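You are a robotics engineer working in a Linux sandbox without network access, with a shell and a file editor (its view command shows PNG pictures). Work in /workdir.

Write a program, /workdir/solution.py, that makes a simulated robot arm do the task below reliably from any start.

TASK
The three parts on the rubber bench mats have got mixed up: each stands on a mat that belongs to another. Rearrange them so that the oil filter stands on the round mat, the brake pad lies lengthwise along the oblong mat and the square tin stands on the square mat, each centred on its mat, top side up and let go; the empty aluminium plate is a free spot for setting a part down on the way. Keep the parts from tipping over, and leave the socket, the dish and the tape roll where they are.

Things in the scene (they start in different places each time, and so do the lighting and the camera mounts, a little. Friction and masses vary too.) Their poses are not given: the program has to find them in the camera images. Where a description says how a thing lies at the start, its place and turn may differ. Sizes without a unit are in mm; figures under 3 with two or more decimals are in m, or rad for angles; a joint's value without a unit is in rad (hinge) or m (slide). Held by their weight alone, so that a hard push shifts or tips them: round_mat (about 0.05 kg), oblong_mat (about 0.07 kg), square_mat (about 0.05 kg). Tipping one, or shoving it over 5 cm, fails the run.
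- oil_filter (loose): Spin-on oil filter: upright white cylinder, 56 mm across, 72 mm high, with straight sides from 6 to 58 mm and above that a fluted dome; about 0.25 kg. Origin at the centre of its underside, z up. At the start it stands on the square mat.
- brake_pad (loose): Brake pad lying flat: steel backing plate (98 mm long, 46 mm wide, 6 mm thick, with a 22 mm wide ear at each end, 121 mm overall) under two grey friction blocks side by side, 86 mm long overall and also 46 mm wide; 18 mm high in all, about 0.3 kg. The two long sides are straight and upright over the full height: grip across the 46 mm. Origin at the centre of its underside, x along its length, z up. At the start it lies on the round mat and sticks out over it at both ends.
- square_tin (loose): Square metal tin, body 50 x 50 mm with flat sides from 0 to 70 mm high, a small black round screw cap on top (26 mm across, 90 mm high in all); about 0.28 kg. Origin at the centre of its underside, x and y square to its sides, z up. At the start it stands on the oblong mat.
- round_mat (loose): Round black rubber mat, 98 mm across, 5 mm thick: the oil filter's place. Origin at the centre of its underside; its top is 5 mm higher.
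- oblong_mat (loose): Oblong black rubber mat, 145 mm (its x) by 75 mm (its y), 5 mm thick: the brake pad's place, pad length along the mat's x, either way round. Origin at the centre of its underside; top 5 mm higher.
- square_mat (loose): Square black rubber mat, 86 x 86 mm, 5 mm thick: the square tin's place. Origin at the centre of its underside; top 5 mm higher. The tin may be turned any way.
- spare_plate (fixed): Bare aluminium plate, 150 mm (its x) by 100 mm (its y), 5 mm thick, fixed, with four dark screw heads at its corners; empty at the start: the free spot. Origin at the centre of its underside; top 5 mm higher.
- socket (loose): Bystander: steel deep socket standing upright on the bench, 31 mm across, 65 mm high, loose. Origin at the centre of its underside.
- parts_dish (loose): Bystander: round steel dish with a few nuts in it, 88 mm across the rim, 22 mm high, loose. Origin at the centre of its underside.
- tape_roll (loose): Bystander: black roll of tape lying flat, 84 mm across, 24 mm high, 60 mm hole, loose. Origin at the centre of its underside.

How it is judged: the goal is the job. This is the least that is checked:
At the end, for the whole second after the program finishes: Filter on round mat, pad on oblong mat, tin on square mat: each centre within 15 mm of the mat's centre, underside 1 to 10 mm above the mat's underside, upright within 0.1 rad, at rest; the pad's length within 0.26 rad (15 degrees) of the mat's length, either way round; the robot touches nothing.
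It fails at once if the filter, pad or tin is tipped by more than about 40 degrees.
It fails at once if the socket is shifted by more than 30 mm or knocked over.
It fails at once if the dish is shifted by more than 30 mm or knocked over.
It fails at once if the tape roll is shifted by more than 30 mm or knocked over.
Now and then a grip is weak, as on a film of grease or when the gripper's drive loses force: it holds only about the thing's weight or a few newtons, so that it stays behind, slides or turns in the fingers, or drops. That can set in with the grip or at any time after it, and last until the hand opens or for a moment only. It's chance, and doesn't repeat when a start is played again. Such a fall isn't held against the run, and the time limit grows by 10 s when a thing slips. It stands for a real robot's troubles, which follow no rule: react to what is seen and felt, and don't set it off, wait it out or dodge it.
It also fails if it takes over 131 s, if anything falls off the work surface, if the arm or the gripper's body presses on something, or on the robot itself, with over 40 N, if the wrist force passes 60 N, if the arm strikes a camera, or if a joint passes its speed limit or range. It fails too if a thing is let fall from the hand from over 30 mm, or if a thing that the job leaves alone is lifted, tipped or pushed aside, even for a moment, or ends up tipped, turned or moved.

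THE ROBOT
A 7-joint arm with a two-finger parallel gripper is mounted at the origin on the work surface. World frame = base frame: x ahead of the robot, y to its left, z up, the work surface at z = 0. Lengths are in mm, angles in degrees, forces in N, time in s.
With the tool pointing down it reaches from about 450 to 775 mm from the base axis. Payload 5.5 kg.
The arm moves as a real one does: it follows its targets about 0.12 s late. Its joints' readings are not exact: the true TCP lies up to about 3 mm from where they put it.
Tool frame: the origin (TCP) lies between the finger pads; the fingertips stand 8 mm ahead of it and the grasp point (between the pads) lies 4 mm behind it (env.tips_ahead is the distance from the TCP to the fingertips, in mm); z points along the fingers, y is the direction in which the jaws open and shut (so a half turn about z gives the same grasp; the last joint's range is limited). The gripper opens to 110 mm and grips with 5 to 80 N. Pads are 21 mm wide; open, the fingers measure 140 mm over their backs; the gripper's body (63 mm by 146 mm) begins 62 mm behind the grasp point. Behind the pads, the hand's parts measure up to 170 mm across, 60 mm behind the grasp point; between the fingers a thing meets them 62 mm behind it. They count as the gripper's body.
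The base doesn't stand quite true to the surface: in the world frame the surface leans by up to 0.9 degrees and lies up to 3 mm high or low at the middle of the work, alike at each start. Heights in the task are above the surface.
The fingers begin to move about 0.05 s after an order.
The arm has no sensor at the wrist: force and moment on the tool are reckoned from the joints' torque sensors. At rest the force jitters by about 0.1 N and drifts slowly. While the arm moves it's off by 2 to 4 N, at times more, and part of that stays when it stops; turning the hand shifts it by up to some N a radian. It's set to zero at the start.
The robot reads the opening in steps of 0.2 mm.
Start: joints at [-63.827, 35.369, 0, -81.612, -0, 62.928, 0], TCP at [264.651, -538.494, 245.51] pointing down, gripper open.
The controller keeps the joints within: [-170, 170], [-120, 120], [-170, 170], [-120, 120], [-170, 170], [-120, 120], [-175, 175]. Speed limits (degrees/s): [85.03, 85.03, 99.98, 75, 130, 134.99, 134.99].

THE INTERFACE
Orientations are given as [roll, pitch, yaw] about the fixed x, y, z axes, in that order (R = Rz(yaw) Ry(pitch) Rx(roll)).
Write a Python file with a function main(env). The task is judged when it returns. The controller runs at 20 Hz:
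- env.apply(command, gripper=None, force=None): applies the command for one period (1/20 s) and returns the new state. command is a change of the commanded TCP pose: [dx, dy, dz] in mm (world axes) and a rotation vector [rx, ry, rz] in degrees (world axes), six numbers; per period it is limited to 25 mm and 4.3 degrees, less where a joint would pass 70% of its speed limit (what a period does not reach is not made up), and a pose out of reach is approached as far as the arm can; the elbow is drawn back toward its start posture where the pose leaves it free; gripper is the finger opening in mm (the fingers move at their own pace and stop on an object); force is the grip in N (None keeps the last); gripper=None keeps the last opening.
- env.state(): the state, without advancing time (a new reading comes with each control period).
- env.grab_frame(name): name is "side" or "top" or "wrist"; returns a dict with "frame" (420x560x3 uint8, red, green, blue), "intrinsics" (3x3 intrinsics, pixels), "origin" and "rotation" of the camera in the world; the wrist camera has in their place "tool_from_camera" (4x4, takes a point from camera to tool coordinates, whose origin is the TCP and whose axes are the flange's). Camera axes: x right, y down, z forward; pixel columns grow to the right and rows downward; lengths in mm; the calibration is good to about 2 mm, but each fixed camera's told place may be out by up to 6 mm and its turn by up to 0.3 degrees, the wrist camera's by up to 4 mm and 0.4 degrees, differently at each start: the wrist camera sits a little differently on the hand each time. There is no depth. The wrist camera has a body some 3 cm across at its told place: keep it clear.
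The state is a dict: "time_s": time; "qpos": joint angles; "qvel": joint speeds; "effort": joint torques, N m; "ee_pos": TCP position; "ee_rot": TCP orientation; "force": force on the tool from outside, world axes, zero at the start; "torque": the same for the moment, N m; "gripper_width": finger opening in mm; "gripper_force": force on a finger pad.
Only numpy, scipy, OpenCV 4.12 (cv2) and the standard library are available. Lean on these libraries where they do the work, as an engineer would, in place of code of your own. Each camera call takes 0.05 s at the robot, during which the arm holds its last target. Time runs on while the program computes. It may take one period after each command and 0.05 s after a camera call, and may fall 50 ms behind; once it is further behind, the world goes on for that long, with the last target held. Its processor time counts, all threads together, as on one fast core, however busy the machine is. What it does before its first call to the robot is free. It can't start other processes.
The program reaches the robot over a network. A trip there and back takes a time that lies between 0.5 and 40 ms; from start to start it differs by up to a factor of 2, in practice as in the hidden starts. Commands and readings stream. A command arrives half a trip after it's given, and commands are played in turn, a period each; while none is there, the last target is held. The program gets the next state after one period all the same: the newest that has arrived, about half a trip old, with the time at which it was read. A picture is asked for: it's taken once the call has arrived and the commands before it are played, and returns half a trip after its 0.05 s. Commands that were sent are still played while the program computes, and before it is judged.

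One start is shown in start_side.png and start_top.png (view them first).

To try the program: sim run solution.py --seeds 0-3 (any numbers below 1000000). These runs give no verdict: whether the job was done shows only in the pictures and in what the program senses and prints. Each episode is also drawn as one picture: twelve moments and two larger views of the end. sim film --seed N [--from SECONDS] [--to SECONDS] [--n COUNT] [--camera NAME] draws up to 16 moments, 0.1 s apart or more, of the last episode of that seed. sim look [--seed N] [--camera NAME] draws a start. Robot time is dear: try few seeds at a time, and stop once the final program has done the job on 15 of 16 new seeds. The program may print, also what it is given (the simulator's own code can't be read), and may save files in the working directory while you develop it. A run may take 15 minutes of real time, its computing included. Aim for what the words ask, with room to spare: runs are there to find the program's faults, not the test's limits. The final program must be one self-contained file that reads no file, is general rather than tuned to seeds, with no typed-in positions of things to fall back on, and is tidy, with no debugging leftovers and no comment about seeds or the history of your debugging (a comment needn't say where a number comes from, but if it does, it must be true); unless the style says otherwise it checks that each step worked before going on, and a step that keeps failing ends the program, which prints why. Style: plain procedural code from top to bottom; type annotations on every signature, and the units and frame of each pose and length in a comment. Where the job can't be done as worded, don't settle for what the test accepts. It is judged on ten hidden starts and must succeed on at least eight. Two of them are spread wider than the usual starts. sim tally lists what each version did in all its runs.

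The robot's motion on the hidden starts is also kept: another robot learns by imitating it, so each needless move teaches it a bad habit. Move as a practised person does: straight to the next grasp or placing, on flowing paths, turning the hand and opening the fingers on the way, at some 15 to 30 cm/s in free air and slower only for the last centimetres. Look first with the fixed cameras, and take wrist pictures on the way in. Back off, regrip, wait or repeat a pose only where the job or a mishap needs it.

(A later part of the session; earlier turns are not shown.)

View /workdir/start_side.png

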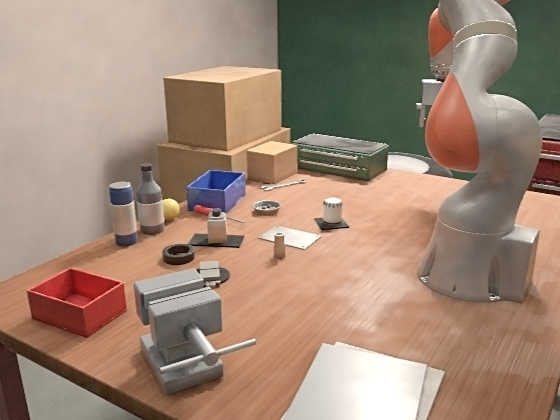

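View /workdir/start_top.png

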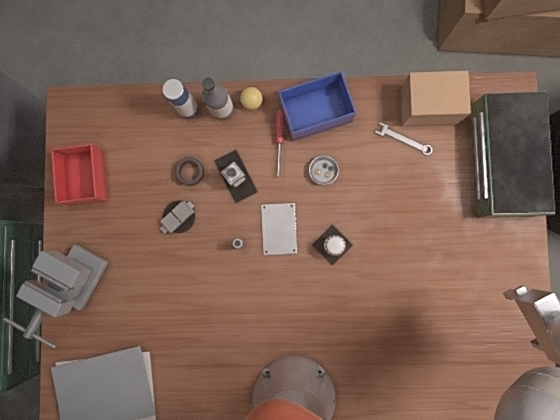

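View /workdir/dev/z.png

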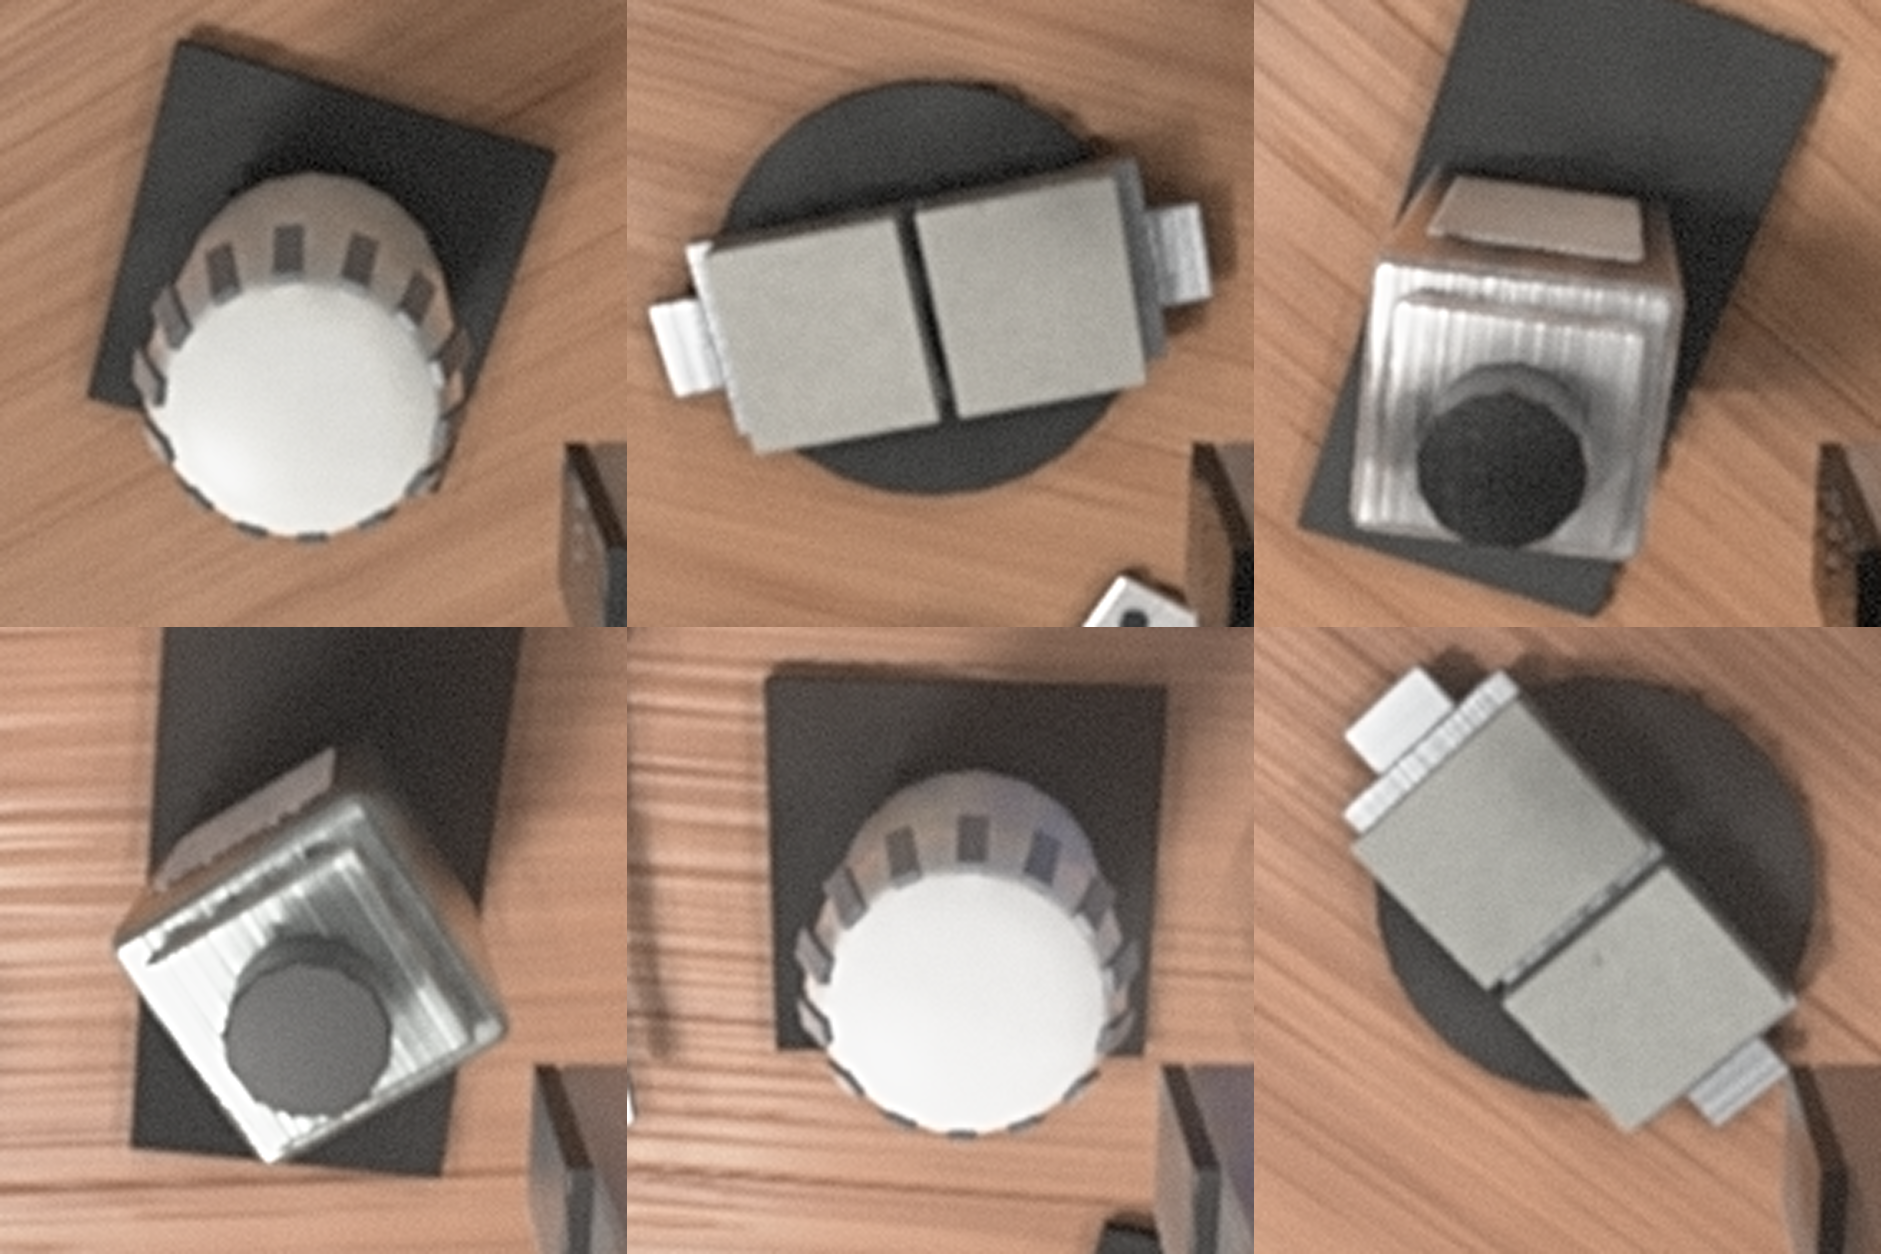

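```bash
cd /workdir; cat > dev/vision.py <<'E'
"""Put the oil filter, the brake pad and the square tin each on its own mat.

The overhead camera maps the bench once. One part is parked on the spare plate,
the other two go to their mats, and the parked one follows. Wrist pictures on the
way in correct each grasp and placing; one on the way out checks the result.

Lengths are in mm, angles in degrees, forces in N, time in s. A "pose" is the
array [x, y, z, yaw] in the world frame: for a thing, the centre of its underside
and the heading of its x axis; for the hand, the TCP (pointing down) and the
heading of the tool's x axis.
"""
from typing import Any

import cv2
import numpy as np
from scipy.ndimage import gaussian_filter1d
from scipy.optimize import least_squares
from scipy.spatial import ConvexHull
from scipy.spatial.transform import Rotation

Array = np.ndarray
View = dict[str, Any]     # a picture and its camera, see make_view
Scene = dict[str, Array]  # a thing's name -> its pose
Arm = dict[str, Any]      # what the program knows about the arm, see main

# ---------------------------------------------------------------- the things
START_MAT = {"filter": "square_mat", "pad": "round_mat", "tin": "oblong_mat"}
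GOAL_MAT = {"filter": "round_mat", "pad": "oblong_mat", "tin": "square_mat"}
SIZE = {  # mm along the thing's own x, y, z
    "filter": (56, 56, 72), "pad": (121, 46, 18), "tin": (50, 50, 90),
    "round_mat": (98, 98, 5), "oblong_mat": (145, 75, 5), "square_mat": (86, 86, 5),
    "plate": (150, 100, 5), "dish": (88, 88, 22), "tape": (84, 84, 24)}
SYMMETRY = {  # degrees of yaw after which a thing looks the same; 0: it is round
    "filter": 0, "pad": 180, "tin": 90, "round_mat": 0, "oblong_mat": 180,
    "square_mat": 90, "plate": 180, "dish": 0, "tape": 0}
MAT_TOP = 5.0         # mm, top of a mat or the plate above its underside
CLUTTER_HEIGHT = 70.0  # mm, taken for the socket and any unnamed thing within reach
TALL_HEIGHT = 220.0   # mm, taken for unnamed things beyond TALL_RADIUS
TALL_RADIUS = 830.0   # mm from the base axis

# ---------------------------------------------------------------- the hand (tool frame, mm)
TIP_AHEAD = 8.0        # fingertips ahead of the TCP
FINGER_HALF = 10.5     # half the width of a finger, along x
FINGER_THICK = 15.0    # along y
BODY_BEHIND = 64.0     # the hand's wide parts begin this far behind the TCP
BODY_HALF = (32.0, 85.0)  # their half sizes along x and y
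CAMERA_HALF = 15.0     # half size of the wrist camera's body

# ---------------------------------------------------------------- the overhead map
CELL = 3.0  # mm per cell
MAP_X, MAP_Y = np.meshgrid(np.arange(240.0, 920.0, CELL), np.arange(-620.0, 620.0, CELL),
                           indexing="ij")  # world frame, mm


# ================================================================ geometry
def wrap(angle: Any, period: float = 360.0) -> Any:
    """An angle in degrees, folded to within half a period of zero."""
    return (angle + period / 2) % period - period / 2


def turn(yaw: float) -> Array:
    """Rotation matrix for a yaw in degrees."""
    c, s = np.cos(np.radians(yaw)), np.sin(np.radians(yaw))
    return np.array([[c, -s, 0.0], [s, c, 0.0], [0.0, 0.0, 1.0]])


def to_world(points: Array, pose: Array) -> Array:
    """Points (..., 3; mm) from the frame of a thing at a pose to the world frame."""
    return points @ turn(pose[3]).T + pose[:3]


def box_corners(xs: tuple, ys: tuple, zs: tuple) -> Array:
    """The corners of a box, in the frame and unit of its bounds."""
    return np.array([[x, y, z] for x in xs for y in ys for z in zs], float)


def outline_distance(name: str, pose: Array, x: Array, y: Array) -> Array:
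    """How far (mm) world points x, y lie outside a thing's footprint; negative inside."""
    r = turn(pose[3])
    u = r[0, 0] * (x - pose[0]) + r[1, 0] * (y - pose[1])
    v = r[0, 1] * (x - pose[0]) + r[1, 1] * (y - pose[1])
    if not SYMMETRY[name]:
        return np.hypot(u, v) - SIZE[name][0] / 2
    return np.maximum(abs(u) - SIZE[name][0] / 2, abs(v) - SIZE[name][1] / 2)


def hull_points(name: str) -> Array:
    """Points (own frame, mm) whose convex hull encloses a part."""
    length, width, height = SIZE[name]
    if name == "filter":
        return np.vstack([circle(29.0, 0.0)[:, 0], circle(29.0, height - 4.0)[:, 0]])
    if name == "tin":
        return np.vstack([box_corners((-25, 25), (-25, 25), (0, 72)), circle(13.0, height)[:, 0]])
    return np.vstack([box_corners((-49, 49), (-width / 2, width / 2), (0, height)),
                      box_corners((-length / 2, length / 2), (-11, 11), (0, 6))])


# ================================================================ edge models
# An edge model is an array (n, 2, 3) of short segments, in mm in the thing's own frame.
# Seen from the camera, the side to the left of a segment is the brighter one.
def line(start: tuple, end: tuple, step: float = 4.0) -> Array:
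    """Segments about a step (mm) long from start to end, leaving the corners out."""
    a, b = np.array(start, float), np.array(end, float)
    length = np.linalg.norm(b - a)
    points = a + np.linspace(1 / length, 1 - 1 / length, max(3, int(length / step) + 1))[:, None] * (b - a)
    return np.stack([points[:-1], points[1:]], axis=1)


def rectangle(x0: float, x1: float, half_y: float, z: float, step: float = 4.0) -> Array:
    """Edge model of a level rectangle (mm), bright inside."""
    corners = [(x0, -half_y, z), (x1, -half_y, z), (x1, half_y, z), (x0, half_y, z)]
    return np.vstack([line(corners[i - 1], corners[i], step) for i in range(4)])


def circle(radius: float, z: float, count: int = 32) -> Array:
    """Edge model of a level circle (mm), bright inside."""
    a = np.linspace(0, 2 * np.pi, count + 1)
    points = np.column_stack([radius * np.cos(a), radius * np.sin(a), np.full_like(a, z)])
    return np.stack([points[:-1], points[1:]], axis=1)


def edge_model(name: str) -> Array:
    """The edges of a thing that show from above (own frame, mm)."""
    length, width, height = SIZE[name]
    if name == "filter":
        return circle(FR, FZ, 48)
    if name == "tin":
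        return np.vstack([rectangle(-TH, TH, TH, TZ), circle(13.0, height, 24)[:, ::-1]])
    if name == "pad":
        ear = np.vstack([line((49, -11, 6), (60.5, -11, 6)), line((60.5, -11, 6), (60.5, 11, 6)),
                         line((60.5, 11, 6), (49, 11, 6))])
        half = np.vstack([rectangle(1.5, 43.0, width / 2, height, 5.0), ear])
        return np.vstack([half, half * [-1, -1, 1]])
    if name == "round_mat":
        return circle(length / 2, height, 64)[:, ::-1]
    edges = rectangle(-length / 2, length / 2, width / 2, height, 5.0)
    return edges if name == "plate" else edges[:, ::-1]

FR,FZ,TH,TZ=23.,68.,25.,70.

def finger_edges(opening: float) -> Array:
    """Edge model of the dark finger pads against the bench (tool frame, mm)."""
    y = opening / 2
    tip_front, tip_rear = (-FINGER_HALF, y, TIP_AHEAD), (FINGER_HALF, y, TIP_AHEAD)
    one = np.vstack([line((FINGER_HALF, y, -14.0), tip_rear, 2.0), line(tip_rear, tip_front, 2.0),
                     line(tip_front, (-FINGER_HALF, y + 12.0, TIP_AHEAD), 1.5)])
    return np.vstack([one[:, ::-1], one * [1, -1, 1]])


# ================================================================ pictures
def make_view(shot: dict, rotation: Array, origin: Array) -> View:
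    """A picture with its camera's rotation matrix and origin (mm), both in one frame."""
    return {"image": shot["frame"], "matrix": np.asarray(shot["intrinsics"]) @ rotation.T,
            "origin": np.asarray(origin, float), "focal": shot["intrinsics"][0][0],
            "hidden": np.zeros(shot["frame"].shape[:2], np.uint8)}


def project(view: View, points: Array) -> Array:
    """Pixels of points (..., 3; mm) given in the frame of the view's camera pose."""
    h = (points - view["origin"]) @ view["matrix"].T
    return h[..., :2] / h[..., 2:]


def hide(view: View, points: Array) -> View:
    """The view with the pixels behind the convex hull of points (mm, view's frame) hidden."""
    hidden = view["hidden"].copy()
    hull = cv2.convexHull(np.round(project(view, points)).astype(np.int32))
    cv2.fillConvexPoly(hidden, hull, 1)
    cv2.polylines(hidden, [hull], True, 1, 1 + int(5 * view["focal"] / np.linalg.norm(points[0] - view["origin"])))
    return {**view, "hidden": hidden}


def sample(image: Array, pixels: Array, outside: float = 0.0) -> Array:
    """An image's values at pixels (rows, columns, 2), interpolated."""
    return cv2.remap(image, pixels.astype(np.float32), None, cv2.INTER_LINEAR, borderValue=outside)


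def gradients(view: View, channel: int, blur: float) -> Array:
    """Gradient per pixel of one colour's log brightness after a blur (pixels); zero where hidden."""
    level = cv2.GaussianBlur(np.log(view["image"][..., channel] + np.float32(25)), (0, 0), blur)
    seen = (view["hidden"] == 0).astype(np.float32)
    return cv2.merge([cv2.Sobel(level, cv2.CV_32F, dx, 1 - dx, scale=1 / 8) * seen for dx in (1, 0)])


def edge_pixels(view: View, edges: Array) -> tuple[Array, Array]:
    """Middles of edges (mm, view's frame) in pixels, and unit normals toward their bright side."""
    ends = project(view, edges)
    along = ends[:, 1] - ends[:, 0]
    return ends.mean(axis=1), along[:, ::-1] * [1, -1] / np.linalg.norm(along, axis=1, keepdims=True)


def agreement(gradient: Array, normal: Array) -> Array:
    """The gradient's strength along an edge's normal; the opposite contrast counts less."""
    along = gradient[..., 0] * normal[..., 0] + gradient[..., 1] * normal[..., 1]
    return np.maximum(along, -0.5 * along)


def search_edges(view: View, edges: Array, channel: int, guess: Array, reach: float,
                 yaws: Array) -> Array:
    """The pose, out of a grid within reach (mm) of a guess, at which the edges fit best."""
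    per_mm = view["focal"] / np.linalg.norm(guess[:3] - view["origin"])  # pixels
    step = max(2.0, reach / 35)  # mm
    blur = max(0.7, 0.55 * step * per_mm)
    gradient = gradients(view, channel, blur)
    gradient /= (cv2.magnitude(*cv2.split(gradient)) + 0.06 / blur)[..., None]
    axis = np.arange(-reach, reach + step / 2, step)
    shifts = np.array([[x, y, 0.0] for x in axis for y in axis if x * x + y * y <= reach * reach])
    shifted = (shifts @ view["matrix"].T).astype(np.float32)[:, None]
    scores = []
    for yaw in yaws:
        placed = to_world(edges, np.r_[guess[:3], yaw])
        h = shifted + ((placed.mean(axis=1) - view["origin"]) @ view["matrix"].T).astype(np.float32)
        found = sample(gradient, h[..., :2] / h[..., 2:])
        scores.append((agreement(found, edge_pixels(view, placed)[1].astype(np.float32)) ** 2).mean(axis=1))
    best_yaw, best_shift = np.unravel_index(np.argmax(scores), np.shape(scores))
    return np.r_[guess[:3] + shifts[best_shift], yaws[best_yaw]]


def fit_edges(view: View, edges: Array, channel: int, start: Array, spread: Array,
              prior: Array) -> tuple[Array, float]:
    """Refine a pose on the picture's edges; return it and the share of the model confirmed.

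    The pose is drawn toward a prior, as firmly as spread (mm, mm, mm, degrees) says.
    """
    gradient = gradients(view, channel, 0.7)
    pose = start
    for span in (4.0, 2.0):  # pixels searched to either side of each edge
        middle, normal = edge_pixels(view, to_world(edges, pose))
        seen = sample(view["hidden"], middle[None], 1)[0] == 0
        if seen.mean() < 0.25:
            return start, 0.0
        model, middle, normal = edges[seen].mean(axis=1), middle[seen], normal[seen]
        offsets = np.arange(-span, span + 0.1, 0.25)
        strength = agreement(sample(gradient, middle[:, None] + offsets[:, None] * normal[:, None]),
                             normal[:, None])
        strength = gaussian_filter1d(strength, 2.0, axis=1)
        peak = np.argmax(strength * (1 - 0.4 * (offsets / span) ** 2), axis=1)
        clear = (strength[np.arange(len(peak)), peak] > 0.025) & (abs(offsets[peak]) < span)
        target = middle + offsets[peak, None] * normal

        def misfit(p: Array) -> Array:
            """Pixels by which each clear edge misses at pose p, then the pull of the prior."""
            miss = ((project(view, to_world(model, p)) - target) * normal).sum(axis=1)
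            return np.r_[miss[clear], 0.5 * (p - prior) / spread]

        fit = least_squares(misfit, pose, loss="cauchy", f_scale=0.6, xtol=1e-5, ftol=1e-3, max_nfev=10)
        pose = fit.x
    return pose, float((abs(fit.fun[:-4]) < 1.0).sum() / seen.sum())


def locate(view: View, name: str, guess: Array, reach: float, yaw_reach: float,
           z_spread: float) -> tuple[Array, float]:
    """A thing's pose in a view, and the share of its edges that confirm it.

    It is sought within reach (mm) and yaw_reach (degrees) of the guess; its height is
    taken to be known to about z_spread (mm).
    """
    edges = edge_model(name)
    channel = 0 if name.endswith("mat") else 2  # the wood is bright in red and dark in blue
    steps = int(min(yaw_reach, SYMMETRY[name] / 2) // 5)
    coarse = search_edges(view, edges, channel, guess, reach, guess[3] + 5.0 * np.arange(-steps, steps + 1))
    return fit_edges(view, edges, channel, coarse,
                     np.array([10.0, 10.0, z_spread, 10.0 if SYMMETRY[name] else 0.01]), coarse)


def calibrate_wrist(shot: dict, opening: float) -> tuple[Array, float]:
    """The wrist camera's 4x4 pose (tool frame, mm), its place corrected on the open fingers."""
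    mount = np.array(shot["tool_from_camera"], float)
    view = make_view(shot, mount[:3, :3], mount[:3, 3])
    edges, told = finger_edges(opening), np.zeros(4)
    coarse = search_edges(view, edges, 0, told, 6.0, np.zeros(1))
    seen, support = fit_edges(view, edges, 0, coarse, np.array([4.0, 4.0, 4.0, 0.4]), told)
    for _ in range(1):
        seen, support = fit_edges(view, edges, 0, seen, np.array([4.0, 4.0, 4.0, 0.4]), told)
    back = turn(-seen[3])
    mount[:3, :3], mount[:3, 3] = back @ mount[:3, :3], back @ (mount[:3, 3] - seen[:3])
    return mount, support


def wrist_view(shot: dict, mount: Array, before: dict, after: dict) -> View:
    """A wrist picture as a world-frame view with the hand hidden; the states bracket the call."""
    share = np.clip(1 - SHOT / max(after["time_s"] - before["time_s"], 1e-3), 0.0, 1.0)
    tcp = (1 - share) * np.asarray(before["ee_pos"]) + share * np.asarray(after["ee_pos"])
    tool = Rotation.from_euler("xyz", [before["ee_rot"], after["ee_rot"]], degrees=True)
    tool = tool.mean([1 - share, share]).as_matrix()
    view = make_view(shot, tool @ mount[:3, :3], tcp + tool @ mount[:3, 3])
    y = after["gripper_width"] / 2
    boxes = [box_corners((-FINGER_HALF, FINGER_HALF), (s * y, s * (y + FINGER_THICK)), (-BODY_BEHIND, TIP_AHEAD))
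             for s in (-1, 1)]
    boxes.append(box_corners((-19, 32), (-BODY_HALF[1], BODY_HALF[1]), (-BODY_BEHIND - 10, -BODY_BEHIND)))
    for box in boxes:
        view = hide(view, tcp + box @ tool.T)
    return view
SHOT=0.05

# ================================================================ the overhead survey
def classify_bench(view: View) -> Array:
    """For each map cell, how much it looks like wood, something dark and something light."""
    colour = sample(view["image"], project(view, np.dstack([MAP_X, MAP_Y, np.full_like(MAP_X, MAT_TOP)])))
    colour = cv2.GaussianBlur(colour.astype(np.float32), (0, 0), 0.6)
    small = cv2.resize(colour, None, fx=0.25, fy=0.25, interpolation=cv2.INTER_AREA)
    woody = (np.linalg.norm(tint(small) - np.median(tint(small), axis=(0, 1)), axis=2) < 0.04)[..., None]
    woody = woody.astype(np.float32) + np.float32(1e-4)
    wood = cv2.GaussianBlur(small * woody, (0, 0), 5) / cv2.GaussianBlur(woody, (0, 0), 5)[..., None]
    wood = cv2.resize(wood, colour.shape[1::-1])
    off_tint = np.linalg.norm(tint(colour) - tint(wood), axis=2) / np.maximum(np.linalg.norm(tint(wood), axis=2), 0.06)
    brightness = colour.sum(axis=2) / (wood.sum(axis=2) + 1)
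    dark = np.clip((0.70 - brightness) / 0.12, 0, 1)
    foreign = np.clip((off_tint + 1.5 * np.clip(0.65 - brightness, 0, 1) - 0.25) / 0.2, 0, 1)
    return np.dstack([1 - foreign, foreign * dark, foreign * (1 - dark)]).astype(np.float32)


def tint(colour: Array) -> Array:
    """Red less green and green less blue, as shares of the brightness."""
    return (colour[..., :2] - colour[..., 1:]) / (colour.sum(axis=2, keepdims=True) + 30)


def start_template(name: str, yaw: float) -> Array:
    """Weights on the bench classes around a thing at the start; a perfect match sums to 1.

    A mat is drawn with its part on it; for the round mat, yaw (degrees) is the pad's.
    """
    x, y = np.meshgrid(*[np.arange(-34, 34) * CELL + CELL / 2] * 2, indexing="ij")  # mm
    pose, radius = np.array([0.0, 0.0, 0.0, yaw]), np.hypot(x, y)
    edge, pad = outline_distance(name, pose, x, y), outline_distance("pad", pose, x, y)
    wood, dark, light, foreign = np.eye(3)[0], np.eye(3)[1], np.eye(3)[2], np.array([0.0, 1.0, 1.0])
    regions = {
        "round_mat": [((edge < -1) & (pad > 4), dark), ((pad < -2) & (radius < 45), light)],
        "oblong_mat": [((edge < 0) & (radius > 42), dark)],
        "square_mat": [((edge < 0) & (radius > 35), dark), (radius < 20, light)],
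        "plate": [(edge < 0, light)],
        "dish": [(edge < -2, light)],
        "tape": [(radius < 24, wood)]}[name]
    around = (edge > 2) & (edge < 12) & ((pad > 2) | (name != "round_mat"))
    regions += [(around, wood), ((edge < 0) & (edge > -9), foreign)]
    weights = sum(mask[..., None] * kind / mask.sum() for mask, kind in regions) / len(regions)
    return halve(weights.astype(np.float32)) * 4


def halve(image: Array) -> Array:
    """An image at half the resolution."""
    return cv2.resize(image, None, fx=0.5, fy=0.5, interpolation=cv2.INTER_AREA)


def start_templates() -> dict[str, dict[float, Array]]:
    """Templates by thing and yaw (degrees), in the order in which the things are sought."""
    periods = {"plate": 180, "dish": 15, "oblong_mat": 180, "round_mat": 180, "square_mat": 90, "tape": 15}
    return {name: {float(yaw): start_template(name, yaw) for yaw in range(0, period, 15)}
            for name, period in periods.items()}


def survey(view: View, templates: dict[str, dict[float, Array]], dbg=None) -> tuple[Scene, Array]:
    """The poses of the mats, the plate and the parts, and the other things as obstacles.

    The obstacles are rows [x, y, height] (world frame, mm).
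    """
    classes = classify_bench(view)
    small = halve(classes[:len(classes) // 2 * 2, :classes.shape[1] // 2 * 2])
    scene: Scene = {}
    for name, by_yaw in templates.items():
        scores = np.array([cv2.matchTemplate(small, t, cv2.TM_CCORR) for t in by_yaw.values()])
        x = MAP_X[0, 0] + CELL * (33.5 + 2 * np.arange(scores.shape[1]))[:, None]
        y = MAP_Y[0, 0] + CELL * (33.5 + 2 * np.arange(scores.shape[2]))[None]
        for other, pose in scene.items():
            scores[:, outline_distance(other, pose, x, y) < 25] = 0
        scores[:, np.hypot(x, y) > TALL_RADIUS] = 0
        k, i, j = np.unravel_index(scores.argmax(), scores.shape)
        if dbg is not None: dbg[name]=[scores.max(),scores[:,np.hypot(x-x[i,0],y-y[0,j])>50].max()]
        if scores.max() >= 0.65:
            scene[name] = np.array([x[i, 0], y[0, j], 0.0, list(by_yaw)[k]])
        elif name not in ("dish", "tape"):
            raise RuntimeError(f"the overhead camera does not show the {name}")
    scene["plate"],s = locate(view, "plate", scene["plate"], 6.0, 10.0, 0.1)
    if dbg is not None: dbg['plate'].append(s)
    for part, mat in START_MAT.items():
        scene[part],s = locate(view, part, scene[mat] + [0, 0, MAT_TOP, 0], 16.0,
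                             15.0 if part == "pad" else 45.0, 0.1)
        scene[mat],s2 = locate(hide(view, to_world(hull_points(part), scene[part])), mat, scene[mat],
                            8.0, 10.0, 0.1)
        if dbg is not None: dbg[mat].append(s2); dbg[part]=[s,*(scene[part]-scene[mat])[:2]]
    return scene, map_obstacles(view, classes, scene)


def map_obstacles(view: View, classes: Array, scene: Scene) -> Array:
    """Rows [x, y, height] (world frame, mm) for all that is neither wood, mat, plate nor part."""
    for part in START_MAT:
        view = hide(view, to_world(hull_points(part), scene[part]))
    behind_part = sample(view["hidden"], project(view, np.dstack([MAP_X, MAP_Y, np.full_like(MAP_X, MAT_TOP)])))
    foreign = (classes[..., 0] < 0.5) & (behind_part == 0)
    for name in ("plate", *START_MAT.values()):
        foreign &= outline_distance(name, scene[name], MAP_X, MAP_Y) > 5
    foreign = cv2.morphologyEx(foreign.astype(np.uint8), cv2.MORPH_OPEN, np.ones((3, 3), np.uint8))
    x, y = (grid[::2, ::2][foreign[::2, ::2] > 0] for grid in (MAP_X, MAP_Y))
    height = np.where(np.hypot(x, y) > TALL_RADIUS, TALL_HEIGHT, CLUTTER_HEIGHT)
    for name in scene.keys() & {"dish", "tape"}:
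        height[outline_distance(name, scene[name], x, y) < 14] = SIZE[name][2]
    return np.column_stack([x, y, height])
E
cat > dev/t1.py <<'E'
import sys; sys.path.insert(0,'dev')
from vision import *
import vision,pickle,time
cv2.setNumThreads(1)
np.set_printoptions(precision=2,suppress=True,linewidth=170)
def draw(im,view,edges,col=(0,255,0),S=3):
    m,n=edge_pixels(view,edges)
    for p in m: cv2.circle(im,tuple(np.round((p+.5)*S-.5).astype(int)),1,col,-1)
def big(view,S=3):
    im=cv2.resize(view['image'][:,:,::-1].copy(),None,fx=S,fy=S,interpolation=cv2.INTER_CUBIC)
    return im
def topview(f): return make_view(f,Rotation.from_euler('xyz',f['rotation'],degrees=True).as_matrix(),f['origin'])
if __name__=='__main__':
  T=start_templates(); out=[]
  for f in ['424','407']:
    top,side,res,log,pics=pickle.load(open(f'data/hover_{f}.pkl','rb'))
    t=time.time(); dbg={}; scene,obs=survey(topview(top),T,dbg); print(time.time()-t,{k:np.array(v) for k,v in dbg.items()}); print(scene)
    mount,s=calibrate_wrist(pics[0][2],pics[0][1]['gripper_width']); print('mount',mount[:3,3]-pics[0][2]['tool_from_camera'][:3,3],s)
    row=[]
    v=make_view(pics[0][2],mount[:3,:3],mount[:3,3]); im=big(v); draw(im,v,finger_edges(pics[0][1]['gripper_width'])); cv2.imwrite(f'dev/f{f}.png',im[700:1150])
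    for tag,a,fr,b in pics[1:]:
        mat=tag.split()[0]+'_mat'; part=[p for p in START_MAT if START_MAT[p]==mat][0]
        t=time.time()
        v=wrist_view(fr,mount,a,b)
        p,s=locate(v,part,scene[part],20,45 if part=='tin' else 10,5)
        m,s2=locate(hide(v,to_world(hull_points(part),p)),mat,scene[mat],20,5,5)
        print(tag,part,p,round(s,2),m,round(s2,2),round(time.time()-t,3),calibrate_wrist(fr,b['gripper_width'])[0][:3,3]-mount[:3,3])
        if 'low' in tag:
            im=big(v); draw(im,v,to_world(edge_model(part),p)); draw(im,v,to_world(edge_model(mat),m),(0,0,255))
            im[cv2.resize(v['hidden'],None,fx=3,fy=3,interpolation=0)>0,0]=255
            row.append(im[350:1200,500:1120])
    out.append(np.hstack(row))
  cv2.imwrite('dev/z.png',np.vstack(out))
  cv2.imwrite('dev/m0.png',np.vstack([cv2.imread(f'dev/f{f}.png') for f in ['424','407']]))
E
python3 dev/t1.py
```

View /workdir/dev/z.png

View /workdir/dev/m0.png

```text
0.16119933128356934 {'plate': array([0.94, 0.78, 1.  ]), 'dish': array([0.93, 0.78], dtype=float32), 'oblong_mat': array([0.77, 0.61, 1.  ]), 'round_mat': array([0.88, 0.75, 1.  ]), 'square_mat': array([0.84, 0.59, 1.  ]), 'tape': array([0.92, 0.7 ], dtype=float32), 'filter': array([ 0.92, -0.74, -0.54]), 'pad': array([1.  , 1.2 , 0.71]), 'tin': array([1.  , 2.86, 5.11])}
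{'plate': array([463.31,  67.24,   0.01, 163.61]), 'dish': array([652.5, -93.5,   0. ,   0. ]), 'oblong_mat': array([442.16, 384.74,   0.01,  20.72]), 'round_mat': array([607.11, 154.45,  -0.  , 120.  ]), 'square_mat': array([ 604.29, -335.05,   -0.  ,   44.1 ]), 'tape': array([736.5, 272.5,   0. ,   0. ]), 'filter': array([ 603.55, -335.6 ,    5.  ,   45.  ]), 'pad': array([608.31, 155.16,   5.  , 115.45]), 'tin': array([445.02, 389.85,   5.  ,  33.58])}
mount [-2.75  1.1   1.41] 1.0
square high filter [ 602.15 -337.3    10.46   45.  ] 0.85 [ 603.07 -336.79   -1.01   43.76] 1.0 0.014 [-0.24  0.13 -0.21]
square moving filter [ 602.05 -337.27   10.02   45.  ] 0.88 [ 603.04 -336.89   -0.53   43.81] 1.0 0.013 [-0.24  0.12 -0.16]
square moving filter [ 601.63 -337.18    7.73   45.  ] 0.88 [ 602.98 -337.08   -1.79   43.74] 1.0 0.012 [-0.26  0.14 -0.19]
square low filter [ 601.15 -336.97    7.54   45.  ] 0.94 [ 602.92 -337.18   -0.91   43.67] 1.0 0.013 [-0.26  0.08 -0.27]
round high pad [605.26 155.1   10.85 115.17] 0.92 [603.13 154.58   1.57 120.  ] 1.0 0.014 [-0.07  0.11  0.23]
round moving pad [605.16 155.01  10.4  115.2 ] 0.91 [603.16 154.46   1.67 120.  ] 1.0 0.014 [-0.11  0.17  0.17]
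round moving pad [604.92 154.72   8.64 115.19] 0.91 [603.13 154.29   0.98 120.  ] 0.97 0.015 [-0.27  0.17 -0.23]
round low pad [604.78 154.62   9.22 115.14] 0.91 [603.01 154.28   2.01 120.  ] 1.0 0.015 [-0.36  0.12 -0.31]
oblong high tin [438.81 387.77   5.25  32.44] 0.97 [437.39 384.34   4.83  20.36] 0.99 0.024 [-0.28  0.05 -0.34]
oblong moving tin [439.01 387.83   5.85  32.27] 0.97 [437.48 384.19   4.9   20.42] 0.99 0.023 [-0.27  0.03 -0.42]
oblong moving tin [439.26 387.72   5.87  32.21] 0.93 [437.61 384.02   3.83  20.36] 0.99 0.023 [-0.26  0.1  -0.22]
oblong low tin [439.71 387.86   7.94  32.31] 0.86 [437.69 384.04   4.76  20.36] 0.97 0.024 [-0.22  0.1  -0.12]
0.15820550918579102 {'plate': array([0.91, 0.78, 1.  ]), 'dish': array([0.93, 0.77], dtype=float32), 'oblong_mat': array([0.83, 0.57, 1.  ]), 'round_mat': array([0.89, 0.72, 1.  ]), 'square_mat': array([0.88, 0.62, 1.  ]), 'tape': array([0.93, 0.7 ], dtype=float32), 'filter': array([ 0.77, -0.98, -4.11]), 'pad': array([ 0.98, -2.29,  4.51]), 'tin': array([ 0.9 , -0.03, -2.38])}
{'plate': array([ 527.08, -211.53,   -0.  ,  155.26]), 'dish': array([670.5, -63.5,   0. ,   0. ]), 'oblong_mat': array([502.5 , -16.11,  -0.01, 171.75]), 'round_mat': array([412.63, 321.82,  -0.  ,  75.  ]), 'square_mat': array([664.94,  52.2 ,  -0.  ,   3.28]), 'tape': array([646.5, 266.5,   0. ,   0. ]), 'filter': array([663.95,  48.09,   5.  ,   0.  ]), 'pad': array([410.34, 326.33,   5.  ,  79.76]), 'tin': array([502.48, -18.49,   5.  , 118.65])}
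mount [-2.45 -2.51  0.51] 1.0
oblong high tin [505.01 -26.42  -4.81 119.93] 0.89 [508.93 -25.12   1.68 171.31] 0.99 0.024 [0.2  0.21 0.47]
oblong moving tin [504.84 -26.42  -4.47 119.97] 0.92 [508.81 -25.21   1.77 171.35] 0.99 0.023 [0.15 0.04 0.33]
oblong moving tin [505.35 -26.77  -2.52 119.03] 0.78 [508.77 -25.28   1.   171.3 ] 1.0 0.024 [-0.03  0.06  0.09]
oblong low tin [506.97 -27.29   2.39 119.31] 0.61 [508.7  -25.24   1.83 171.3 ] 1.0 0.024 [-0.01  0.09  0.14]
square high filter [670.27  40.66  12.44   0.  ] 0.88 [671.81  43.08   1.3    3.06] 0.87 0.013 [-0.6  -0.34 -1.  ]
square moving filter [670.17  40.7   11.86   0.  ] 0.85 [671.69  43.11   0.94   3.02] 0.94 0.012 [-0.61 -0.35 -0.97]
square moving filter [669.91  40.56   9.92   0.  ] 0.9 [671.82  43.08   0.22   2.91] 0.89 0.013 [-0.56 -0.28 -0.8 ]
square low filter [669.47  40.62   9.67   0.  ] 0.92 [671.74  43.22   1.11   2.85] 0.93 0.013 [-0.54 -0.27 -0.75]
round high pad [416.79 316.71  15.09  79.53] 0.88 [420.33 314.11   8.77  75.  ] 0.89 0.015 [0.04 0.14 0.25]
round moving pad [416.62 316.65  14.2   79.53] 0.84 [419.13 314.09   5.03  75.  ] 0.87 0.015 [0.05 0.12 0.21]
round moving pad [416.25 316.51  11.2   79.5 ] 0.81 [419.99 314.06   6.28  75.  ] 0.86 0.015 [0.04 0.1  0.2 ]
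round low pad [416.07 316.63  11.32  79.49] 0.84 [418.7  314.11   3.91  75.  ] 0.97 0.014 [0.04 0.14 0.24]
```

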